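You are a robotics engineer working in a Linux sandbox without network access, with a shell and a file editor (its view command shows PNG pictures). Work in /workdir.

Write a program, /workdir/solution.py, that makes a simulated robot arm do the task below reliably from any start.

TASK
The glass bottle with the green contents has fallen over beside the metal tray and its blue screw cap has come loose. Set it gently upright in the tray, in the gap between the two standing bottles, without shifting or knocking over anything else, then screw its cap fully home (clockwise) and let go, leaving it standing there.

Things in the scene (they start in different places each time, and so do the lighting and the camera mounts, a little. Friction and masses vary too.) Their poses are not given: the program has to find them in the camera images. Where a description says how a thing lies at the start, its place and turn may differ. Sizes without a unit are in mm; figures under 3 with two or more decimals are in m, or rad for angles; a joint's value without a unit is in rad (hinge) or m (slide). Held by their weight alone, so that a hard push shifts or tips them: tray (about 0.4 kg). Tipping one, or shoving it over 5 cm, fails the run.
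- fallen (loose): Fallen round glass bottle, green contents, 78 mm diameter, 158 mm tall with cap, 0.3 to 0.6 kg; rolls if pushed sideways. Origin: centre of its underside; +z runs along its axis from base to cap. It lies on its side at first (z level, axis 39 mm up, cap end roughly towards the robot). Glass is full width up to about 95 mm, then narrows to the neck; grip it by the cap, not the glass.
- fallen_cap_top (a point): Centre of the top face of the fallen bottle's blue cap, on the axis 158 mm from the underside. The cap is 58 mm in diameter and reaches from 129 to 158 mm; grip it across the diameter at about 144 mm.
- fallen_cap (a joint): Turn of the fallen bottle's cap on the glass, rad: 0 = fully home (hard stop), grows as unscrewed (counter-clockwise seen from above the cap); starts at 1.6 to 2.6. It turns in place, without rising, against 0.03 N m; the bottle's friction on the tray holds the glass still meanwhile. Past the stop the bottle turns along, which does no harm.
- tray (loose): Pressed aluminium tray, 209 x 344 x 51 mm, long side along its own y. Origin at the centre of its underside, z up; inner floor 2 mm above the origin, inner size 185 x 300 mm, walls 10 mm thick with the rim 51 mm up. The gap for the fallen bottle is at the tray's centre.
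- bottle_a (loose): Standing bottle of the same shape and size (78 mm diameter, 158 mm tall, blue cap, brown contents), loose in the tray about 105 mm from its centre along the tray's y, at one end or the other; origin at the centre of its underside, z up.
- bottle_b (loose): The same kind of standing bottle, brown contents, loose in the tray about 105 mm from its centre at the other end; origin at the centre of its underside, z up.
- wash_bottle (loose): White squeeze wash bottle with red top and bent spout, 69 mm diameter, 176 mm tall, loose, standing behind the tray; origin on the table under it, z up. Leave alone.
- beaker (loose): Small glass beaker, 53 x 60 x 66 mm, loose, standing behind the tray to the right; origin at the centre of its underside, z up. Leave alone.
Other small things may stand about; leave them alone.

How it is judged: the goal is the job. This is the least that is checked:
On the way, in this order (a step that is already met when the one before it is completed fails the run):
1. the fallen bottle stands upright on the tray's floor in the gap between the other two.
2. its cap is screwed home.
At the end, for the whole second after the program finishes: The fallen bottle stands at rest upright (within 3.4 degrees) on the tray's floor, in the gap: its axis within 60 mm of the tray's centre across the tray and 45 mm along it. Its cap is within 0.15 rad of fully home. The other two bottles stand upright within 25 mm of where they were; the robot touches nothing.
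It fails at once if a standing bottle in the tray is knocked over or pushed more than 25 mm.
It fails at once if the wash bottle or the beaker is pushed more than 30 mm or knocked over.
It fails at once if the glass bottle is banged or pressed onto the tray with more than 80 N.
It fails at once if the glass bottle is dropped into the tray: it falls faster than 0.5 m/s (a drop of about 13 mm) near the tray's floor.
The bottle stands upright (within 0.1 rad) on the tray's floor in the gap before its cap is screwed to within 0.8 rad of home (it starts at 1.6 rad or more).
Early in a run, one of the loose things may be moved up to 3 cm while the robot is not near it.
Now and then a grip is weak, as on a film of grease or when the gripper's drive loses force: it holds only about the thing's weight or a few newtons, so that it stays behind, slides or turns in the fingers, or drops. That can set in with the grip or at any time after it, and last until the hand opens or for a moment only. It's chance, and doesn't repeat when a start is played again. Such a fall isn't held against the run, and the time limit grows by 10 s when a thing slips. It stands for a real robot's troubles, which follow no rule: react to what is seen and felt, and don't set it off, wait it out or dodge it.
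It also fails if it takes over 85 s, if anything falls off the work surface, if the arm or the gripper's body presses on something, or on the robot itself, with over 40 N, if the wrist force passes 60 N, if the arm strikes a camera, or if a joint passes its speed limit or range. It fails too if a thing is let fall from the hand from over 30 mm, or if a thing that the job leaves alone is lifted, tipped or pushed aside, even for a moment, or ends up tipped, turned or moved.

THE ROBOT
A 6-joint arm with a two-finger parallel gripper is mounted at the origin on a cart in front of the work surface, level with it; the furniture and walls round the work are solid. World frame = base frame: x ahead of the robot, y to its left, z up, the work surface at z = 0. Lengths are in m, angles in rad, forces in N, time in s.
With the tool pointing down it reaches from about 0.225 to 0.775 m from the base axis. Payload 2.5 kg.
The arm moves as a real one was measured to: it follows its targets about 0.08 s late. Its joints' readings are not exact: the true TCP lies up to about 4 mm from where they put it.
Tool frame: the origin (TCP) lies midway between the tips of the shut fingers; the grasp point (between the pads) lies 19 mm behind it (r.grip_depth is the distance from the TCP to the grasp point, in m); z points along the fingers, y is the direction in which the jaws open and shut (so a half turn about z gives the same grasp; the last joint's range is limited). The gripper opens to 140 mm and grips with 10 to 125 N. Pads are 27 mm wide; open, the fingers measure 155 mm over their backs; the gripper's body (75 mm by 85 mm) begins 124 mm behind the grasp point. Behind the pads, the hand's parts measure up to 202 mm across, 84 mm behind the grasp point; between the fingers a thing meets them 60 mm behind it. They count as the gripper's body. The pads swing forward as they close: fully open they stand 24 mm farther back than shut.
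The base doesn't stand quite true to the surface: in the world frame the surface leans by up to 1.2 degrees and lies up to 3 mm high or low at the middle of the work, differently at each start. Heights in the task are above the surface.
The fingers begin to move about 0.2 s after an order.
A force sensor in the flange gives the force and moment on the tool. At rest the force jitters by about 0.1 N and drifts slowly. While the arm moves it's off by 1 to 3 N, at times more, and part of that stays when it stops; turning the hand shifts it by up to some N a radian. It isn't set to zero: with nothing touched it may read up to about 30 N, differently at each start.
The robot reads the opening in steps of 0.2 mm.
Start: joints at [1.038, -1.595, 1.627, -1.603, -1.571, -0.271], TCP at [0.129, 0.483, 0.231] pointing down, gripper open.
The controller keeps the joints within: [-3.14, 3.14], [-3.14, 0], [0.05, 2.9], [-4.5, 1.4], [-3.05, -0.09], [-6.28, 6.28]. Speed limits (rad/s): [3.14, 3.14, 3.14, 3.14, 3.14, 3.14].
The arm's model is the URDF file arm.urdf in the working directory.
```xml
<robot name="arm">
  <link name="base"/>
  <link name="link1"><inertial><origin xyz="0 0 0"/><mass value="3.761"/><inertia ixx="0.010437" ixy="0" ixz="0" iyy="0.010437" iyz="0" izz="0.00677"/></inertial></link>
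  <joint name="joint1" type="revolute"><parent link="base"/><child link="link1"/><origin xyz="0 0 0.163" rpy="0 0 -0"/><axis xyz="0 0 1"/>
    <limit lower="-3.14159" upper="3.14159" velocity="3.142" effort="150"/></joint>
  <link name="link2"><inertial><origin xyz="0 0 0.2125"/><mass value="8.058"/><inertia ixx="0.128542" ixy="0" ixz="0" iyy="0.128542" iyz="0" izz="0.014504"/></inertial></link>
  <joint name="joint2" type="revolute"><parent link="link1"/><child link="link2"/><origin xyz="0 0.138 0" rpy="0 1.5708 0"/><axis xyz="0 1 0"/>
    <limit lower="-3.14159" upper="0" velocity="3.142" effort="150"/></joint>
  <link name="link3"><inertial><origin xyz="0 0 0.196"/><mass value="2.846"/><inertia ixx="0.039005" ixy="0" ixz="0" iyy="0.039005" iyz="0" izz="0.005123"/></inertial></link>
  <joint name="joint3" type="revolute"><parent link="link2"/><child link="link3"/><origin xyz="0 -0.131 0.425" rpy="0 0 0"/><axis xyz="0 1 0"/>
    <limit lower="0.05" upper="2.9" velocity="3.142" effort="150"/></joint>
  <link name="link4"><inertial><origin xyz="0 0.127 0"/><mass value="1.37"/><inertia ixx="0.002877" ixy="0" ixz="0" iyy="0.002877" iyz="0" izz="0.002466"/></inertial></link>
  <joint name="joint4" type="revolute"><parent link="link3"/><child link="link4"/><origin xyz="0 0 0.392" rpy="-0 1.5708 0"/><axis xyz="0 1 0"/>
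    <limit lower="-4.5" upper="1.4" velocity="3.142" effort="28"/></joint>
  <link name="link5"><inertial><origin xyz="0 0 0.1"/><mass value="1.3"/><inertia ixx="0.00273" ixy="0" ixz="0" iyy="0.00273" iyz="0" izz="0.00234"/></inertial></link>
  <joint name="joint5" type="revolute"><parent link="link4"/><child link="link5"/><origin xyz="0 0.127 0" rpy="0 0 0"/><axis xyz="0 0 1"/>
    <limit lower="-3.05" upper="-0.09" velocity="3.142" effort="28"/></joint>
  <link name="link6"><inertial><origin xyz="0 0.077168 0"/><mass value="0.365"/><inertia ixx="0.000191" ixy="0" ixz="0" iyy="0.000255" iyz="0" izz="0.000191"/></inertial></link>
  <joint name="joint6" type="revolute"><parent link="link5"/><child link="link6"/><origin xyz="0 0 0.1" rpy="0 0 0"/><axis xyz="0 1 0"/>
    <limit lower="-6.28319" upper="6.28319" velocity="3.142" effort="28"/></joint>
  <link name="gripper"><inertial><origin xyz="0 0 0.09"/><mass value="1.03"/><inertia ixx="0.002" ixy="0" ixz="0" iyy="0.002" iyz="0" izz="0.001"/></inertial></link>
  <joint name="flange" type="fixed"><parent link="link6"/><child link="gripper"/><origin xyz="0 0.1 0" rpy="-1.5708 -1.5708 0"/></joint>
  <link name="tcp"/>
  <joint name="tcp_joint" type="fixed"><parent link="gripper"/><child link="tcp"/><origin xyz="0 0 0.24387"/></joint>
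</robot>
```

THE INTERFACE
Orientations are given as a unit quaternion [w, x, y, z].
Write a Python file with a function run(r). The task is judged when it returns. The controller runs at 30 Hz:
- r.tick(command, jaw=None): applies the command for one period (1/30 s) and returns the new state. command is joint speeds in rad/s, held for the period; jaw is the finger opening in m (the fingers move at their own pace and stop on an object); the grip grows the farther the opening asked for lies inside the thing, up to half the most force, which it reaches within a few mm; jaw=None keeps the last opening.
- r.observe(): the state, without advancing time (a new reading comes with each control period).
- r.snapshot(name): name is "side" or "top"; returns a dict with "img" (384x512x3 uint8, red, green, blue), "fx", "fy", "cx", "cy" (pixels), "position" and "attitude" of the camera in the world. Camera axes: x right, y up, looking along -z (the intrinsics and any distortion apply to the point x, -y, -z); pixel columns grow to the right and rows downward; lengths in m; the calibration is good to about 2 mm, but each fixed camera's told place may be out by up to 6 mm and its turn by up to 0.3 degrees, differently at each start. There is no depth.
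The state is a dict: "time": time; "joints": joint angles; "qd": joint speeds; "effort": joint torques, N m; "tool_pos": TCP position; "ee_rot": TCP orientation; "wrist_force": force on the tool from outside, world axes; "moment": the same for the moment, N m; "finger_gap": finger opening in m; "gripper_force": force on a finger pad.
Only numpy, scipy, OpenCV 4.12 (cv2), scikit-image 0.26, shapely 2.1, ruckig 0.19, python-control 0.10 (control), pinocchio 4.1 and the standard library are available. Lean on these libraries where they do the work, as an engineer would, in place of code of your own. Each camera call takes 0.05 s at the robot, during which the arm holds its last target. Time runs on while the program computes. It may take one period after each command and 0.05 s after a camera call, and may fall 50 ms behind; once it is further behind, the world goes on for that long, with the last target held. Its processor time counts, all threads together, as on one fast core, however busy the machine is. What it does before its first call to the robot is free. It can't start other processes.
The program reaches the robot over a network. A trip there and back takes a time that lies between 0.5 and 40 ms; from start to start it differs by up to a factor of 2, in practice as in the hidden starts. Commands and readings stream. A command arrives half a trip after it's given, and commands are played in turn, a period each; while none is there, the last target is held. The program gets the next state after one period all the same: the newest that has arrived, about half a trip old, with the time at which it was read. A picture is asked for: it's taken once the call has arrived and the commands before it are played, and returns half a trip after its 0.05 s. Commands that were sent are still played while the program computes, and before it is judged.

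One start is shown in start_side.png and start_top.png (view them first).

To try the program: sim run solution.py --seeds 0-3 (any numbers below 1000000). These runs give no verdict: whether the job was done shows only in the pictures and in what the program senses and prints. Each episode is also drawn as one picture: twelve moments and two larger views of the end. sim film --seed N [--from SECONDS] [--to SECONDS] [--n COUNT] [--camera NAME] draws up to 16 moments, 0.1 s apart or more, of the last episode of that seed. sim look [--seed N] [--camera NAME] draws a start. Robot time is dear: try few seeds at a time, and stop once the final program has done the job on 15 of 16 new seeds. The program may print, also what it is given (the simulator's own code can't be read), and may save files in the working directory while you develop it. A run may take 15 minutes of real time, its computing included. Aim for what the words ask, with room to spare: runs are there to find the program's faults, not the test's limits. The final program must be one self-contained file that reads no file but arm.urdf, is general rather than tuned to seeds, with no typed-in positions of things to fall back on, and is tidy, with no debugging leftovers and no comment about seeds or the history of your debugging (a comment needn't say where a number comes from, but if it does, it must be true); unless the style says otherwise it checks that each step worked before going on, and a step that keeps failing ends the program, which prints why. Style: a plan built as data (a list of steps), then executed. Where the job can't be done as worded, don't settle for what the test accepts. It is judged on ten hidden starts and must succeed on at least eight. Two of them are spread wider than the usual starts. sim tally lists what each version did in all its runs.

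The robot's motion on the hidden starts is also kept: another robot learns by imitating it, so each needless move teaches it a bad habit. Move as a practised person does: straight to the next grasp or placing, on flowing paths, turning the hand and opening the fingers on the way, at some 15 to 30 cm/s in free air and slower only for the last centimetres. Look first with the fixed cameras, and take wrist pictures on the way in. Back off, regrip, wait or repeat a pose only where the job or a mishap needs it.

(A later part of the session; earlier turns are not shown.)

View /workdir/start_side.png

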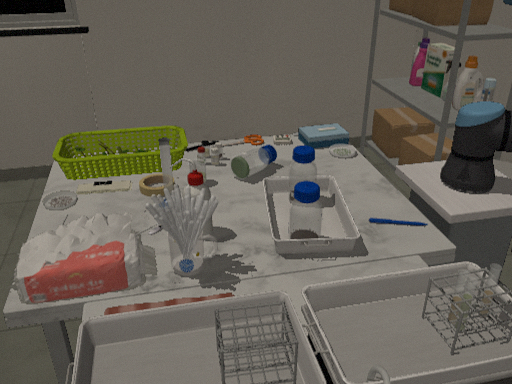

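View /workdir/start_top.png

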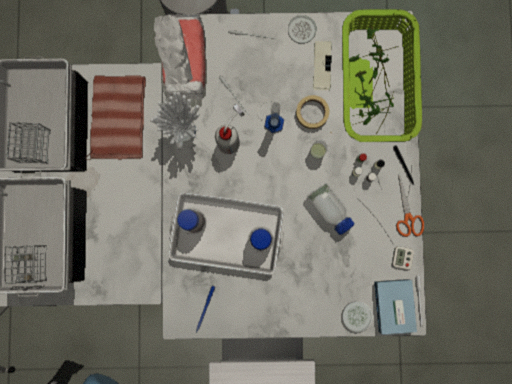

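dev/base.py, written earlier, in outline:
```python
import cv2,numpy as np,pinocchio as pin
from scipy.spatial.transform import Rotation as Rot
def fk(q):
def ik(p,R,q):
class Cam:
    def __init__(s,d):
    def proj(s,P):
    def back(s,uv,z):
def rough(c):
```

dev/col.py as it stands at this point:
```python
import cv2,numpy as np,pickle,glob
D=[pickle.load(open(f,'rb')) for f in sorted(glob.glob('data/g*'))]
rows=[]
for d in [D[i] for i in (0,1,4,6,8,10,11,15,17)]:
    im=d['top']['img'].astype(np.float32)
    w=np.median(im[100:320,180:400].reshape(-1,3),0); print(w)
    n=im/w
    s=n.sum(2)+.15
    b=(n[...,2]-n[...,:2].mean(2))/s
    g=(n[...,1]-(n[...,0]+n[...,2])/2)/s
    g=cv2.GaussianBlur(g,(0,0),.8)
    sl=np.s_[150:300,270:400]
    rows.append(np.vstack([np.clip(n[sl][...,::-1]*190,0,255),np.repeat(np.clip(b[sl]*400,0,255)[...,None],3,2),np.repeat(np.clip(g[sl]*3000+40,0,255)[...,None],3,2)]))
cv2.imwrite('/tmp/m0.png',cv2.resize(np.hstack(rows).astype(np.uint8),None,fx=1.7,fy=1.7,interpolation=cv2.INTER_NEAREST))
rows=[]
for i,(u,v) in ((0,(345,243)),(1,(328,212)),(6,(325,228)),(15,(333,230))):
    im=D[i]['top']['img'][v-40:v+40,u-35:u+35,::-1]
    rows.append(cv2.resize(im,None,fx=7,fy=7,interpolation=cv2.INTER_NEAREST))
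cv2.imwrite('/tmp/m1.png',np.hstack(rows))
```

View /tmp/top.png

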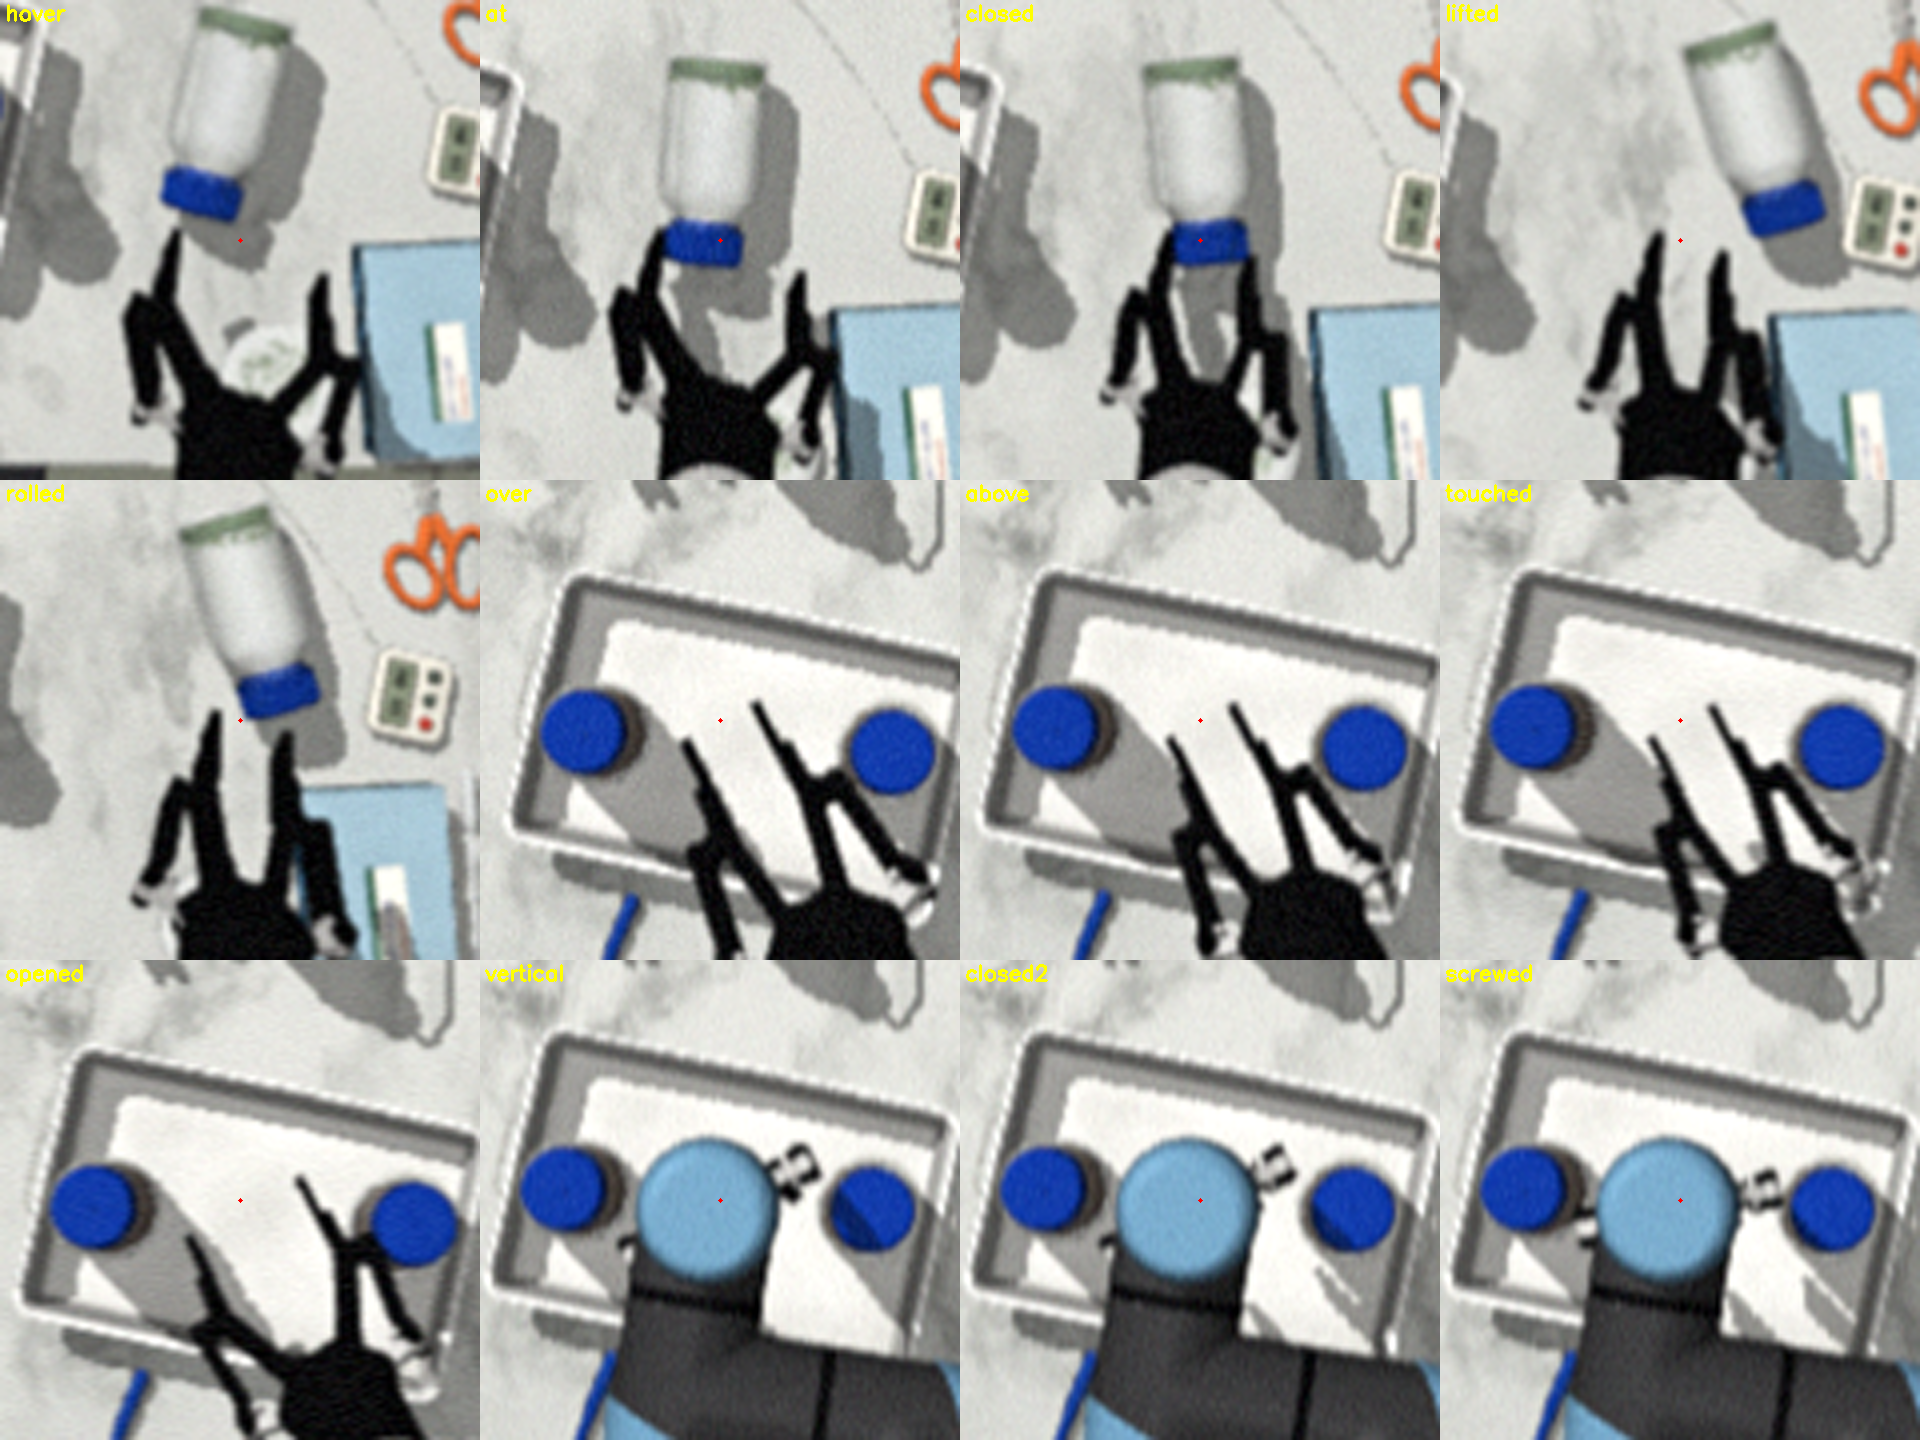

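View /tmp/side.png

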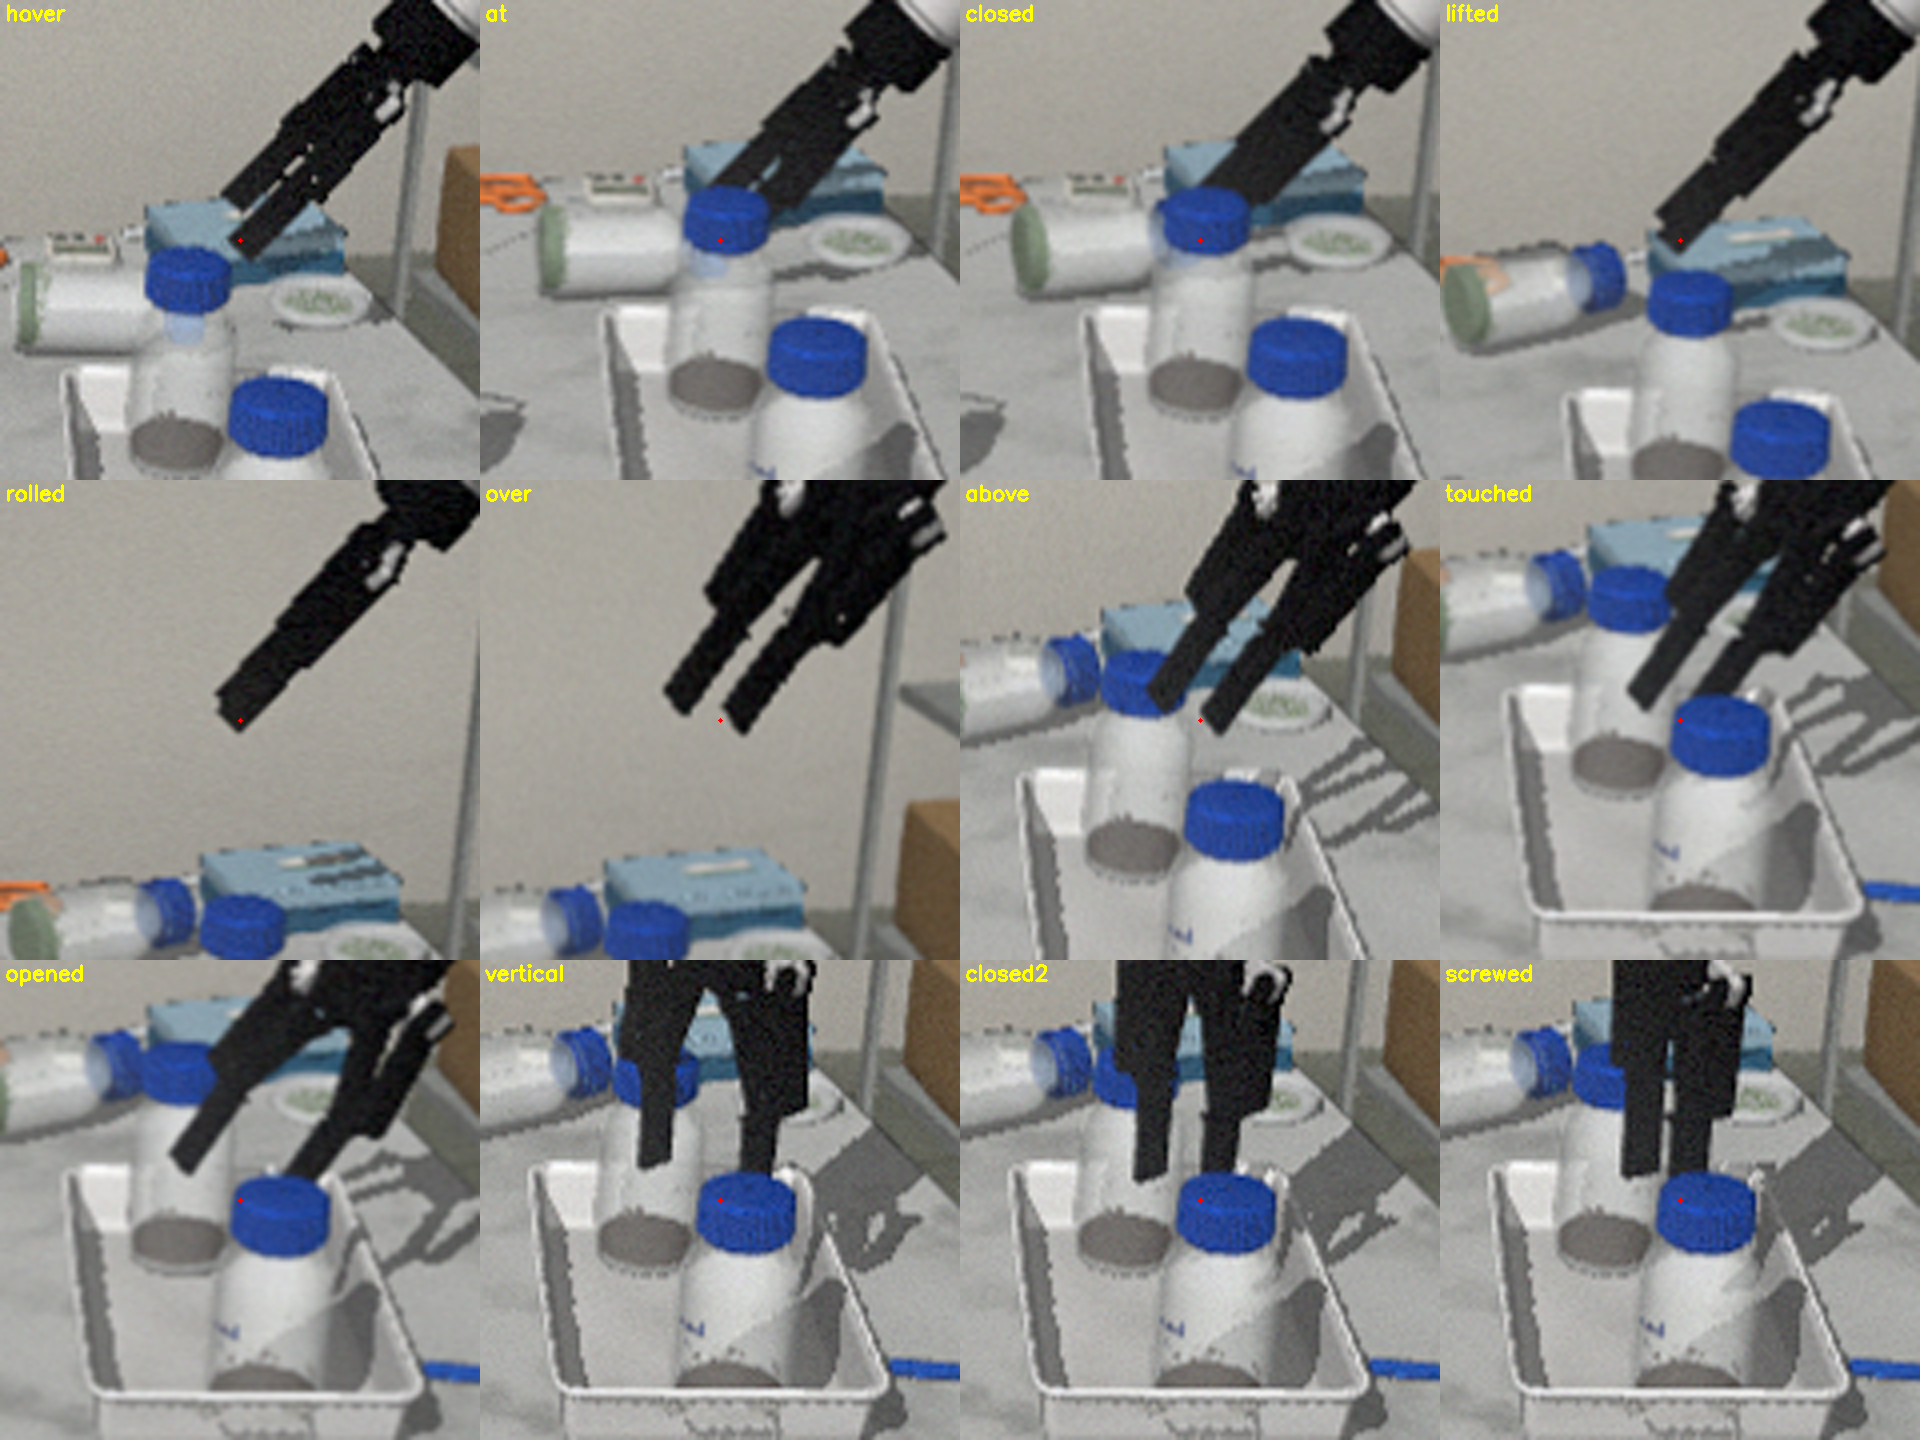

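```bash
cd /workdir; cat > dev/m2.py <<'E'
import sys;sys.path.insert(0,'dev')
from base import *
import pickle,glob
from scipy.ndimage import map_coordinates as mc
from scipy.optimize import minimize
import matplotlib;matplotlib.use('Agg');import matplotlib.pyplot as plt
D=[pickle.load(open(f,'rb')) for f in sorted(glob.glob('data/g*'))]
fig,ax=plt.subplots(3,4,figsize=(20,14));ax=ax.ravel()
acc=[];acb=[]
for d in D:
    c=Cam(d['top']);up,l,g=rough(c);m=np.mean(up,0);I=c.n.mean(2)
    t=np.linspace(-1,1,30)
    def ring(x,a,b,z):
        P=np.r_[np.c_[t*0+a,t*b*.85],np.c_[t*0-a,t*b*.85],np.c_[t*a*.8,t*0+b],np.c_[t*a*.8,t*0-b]]
        Rm=np.array([[np.cos(x[2]),-np.sin(x[2])],[np.sin(x[2]),np.cos(x[2])]])
        uv=c.proj(np.c_[P@Rm.T+x[:2],np.full(len(P),z)]);return mc(I,uv[:,::-1].T,order=1).mean()
    f=lambda x:ring(x,.093,.153,.03)-.5*ring(x,.078,.135,.002)-.5*ring(x,.104,.163,.05)
    x=min(([m[0]+i,m[1]+j,k] for i in np.arange(-.04,.041,.008) for j in(-.008,0,.008) for k in np.arange(-.4,.41,.05)),key=lambda x:f(np.array(x)))
    o=minimize(f,x,method='Nelder-Mead',options=dict(initial_simplex=np.r_[[x],x+np.diag([.004,.004,.03])]));x=o.x
    Rm=np.array([[np.cos(x[2]),-np.sin(x[2])],[np.sin(x[2]),np.cos(x[2])]])
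    print(x.round(3),round(o.fun,2),[((u[:2]-x[:2])@Rm).round(3) for u in up])
    X,Y=np.meshgrid(np.arange(-.13,.13,.001),np.arange(-.19,.19,.001),indexing='ij')
    P=np.stack([X,Y],-1)@Rm.T+x[:2];uv=c.proj(np.dstack([P,X*0+.04]));acc.append(mc(I,[uv[...,1],uv[...,0]],order=1))
    if abs(np.linalg.norm(g-l)-.128)<.01:
        a=(l-g)/np.linalg.norm(l-g);n=np.cross([0,0,1],a)
        X,Y=np.meshgrid(np.arange(-.02,.18,.001),np.arange(-.06,.06,.001),indexing='ij')
        uv=c.proj(l+(X[...,None]-.1435)*a+Y[...,None]*n)
        nn=cv2.GaussianBlur(c.n,(0,0),.7)
        gg=(nn[...,1]-.75*nn[...,0]-.25*nn[...,2])/(nn[...,1]+.1);bb=(c.n[...,2]-c.n[...,:2].max(2))/(c.n[...,2]+.1)
        acb.append([mc(k,[uv[...,1],uv[...,0]],order=1) for k in(I,gg,bb)])
A=np.mean(acc,0);ax[0].imshow(A,cmap='gray',extent=(-190,190,130,-130))
for a in acc: ax[1].plot(np.arange(-130,130),a[:,170:210].mean(1));ax[2].plot(np.arange(-190,190),a[np.r_[60:80,180:200]].mean(0))
B=np.mean(acb,0)
for k in range(3):ax[4+k].imshow(B[k],extent=(-60,60,180,-20))
for b in acb: ax[7].plot(np.arange(-20,180),b[1][:,45:75].mean(1));ax[8].plot(np.arange(-20,180),b[2][:,45:75].mean(1));ax[9].plot(np.arange(-60,60),b[1][30:40].mean(0));ax[10].plot(np.arange(-60,60),b[2][158:168].mean(0))
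ax[7].set_ylim(-.05,.25)
for a in ax:a.grid()
plt.tight_layout();plt.savefig('/tmp/m0.png',dpi=90)
E
python dev/m2.py
```

View /tmp/m0.png

```text
[ 0.524  0.084 -0.215] -0.5 [array([0.013, 0.104]), array([ 0.002, -0.107])]
[0.616 0.071 0.195] -0.43 [array([ 0.002, -0.11 ]), array([-0.007,  0.102])]
[0.565 0.027 0.032] -0.58 [array([ 0.007, -0.107]), array([-0.02 ,  0.105])]
[ 0.57   0.041 -0.19 ] -0.47 [array([0.005, 0.105]), array([ 0.016, -0.105])]
[ 0.645  0.069 -0.096] -0.49 [array([-0.018,  0.102]), array([-0.018, -0.105])]
[ 0.554  0.114 -0.181] -0.51 [array([0.003, 0.102]), array([-0.01, -0.11])]
[ 0.656  0.056 -0.05 ] -0.39 [array([0.021, 0.106]), array([ 0.009, -0.109])]
[ 0.647  0.059 -0.116] -0.5 [array([-0.009,  0.105]), array([ 0.01 , -0.109])]
[0.571 0.188 0.126] -0.46 [array([-0.015, -0.108]), array([0.016, 0.102])]
[ 0.64  -0.014  0.127] -0.4 [array([0.01 , 0.108]), array([-0.019, -0.105])]
[ 0.556  0.119 -0.16 ] -0.45 [array([0.002, 0.102]), array([-0.001, -0.105])]
[ 0.529  0.101 -0.145] -0.51 [array([-0.008,  0.103]), array([ 0.014, -0.104])]
[ 0.484  0.061 -0.21 ] -0.31 [array([-0.017,  0.107]), array([ 0.016, -0.104])]
[ 0.584  0.142 -0.11 ] -0.47 [array([ 0.017, -0.106]), array([-0.016,  0.105])]
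[0.564 0.119 0.162] -0.44 [array([-0.002, -0.105]), array([0.005, 0.105])]
[ 0.595 -0.025 -0.065] -0.46 [array([0.005, 0.104]), array([-0.019, -0.103])]
[ 0.596  0.102 -0.201] -0.43 [array([0.003, 0.101]), array([-0.001, -0.106])]
[ 0.534  0.107 -0.065] -0.47 [array([ 0.009, -0.111]), array([-0.013,  0.102])]
[ 0.488  0.024 -0.185] -0.5 [array([0.017, 0.103]), array([-0.002, -0.108])]
[ 0.54   0.063 -0.192] -0.5 [array([-0.008,  0.104]), array([-0.009, -0.106])]
```

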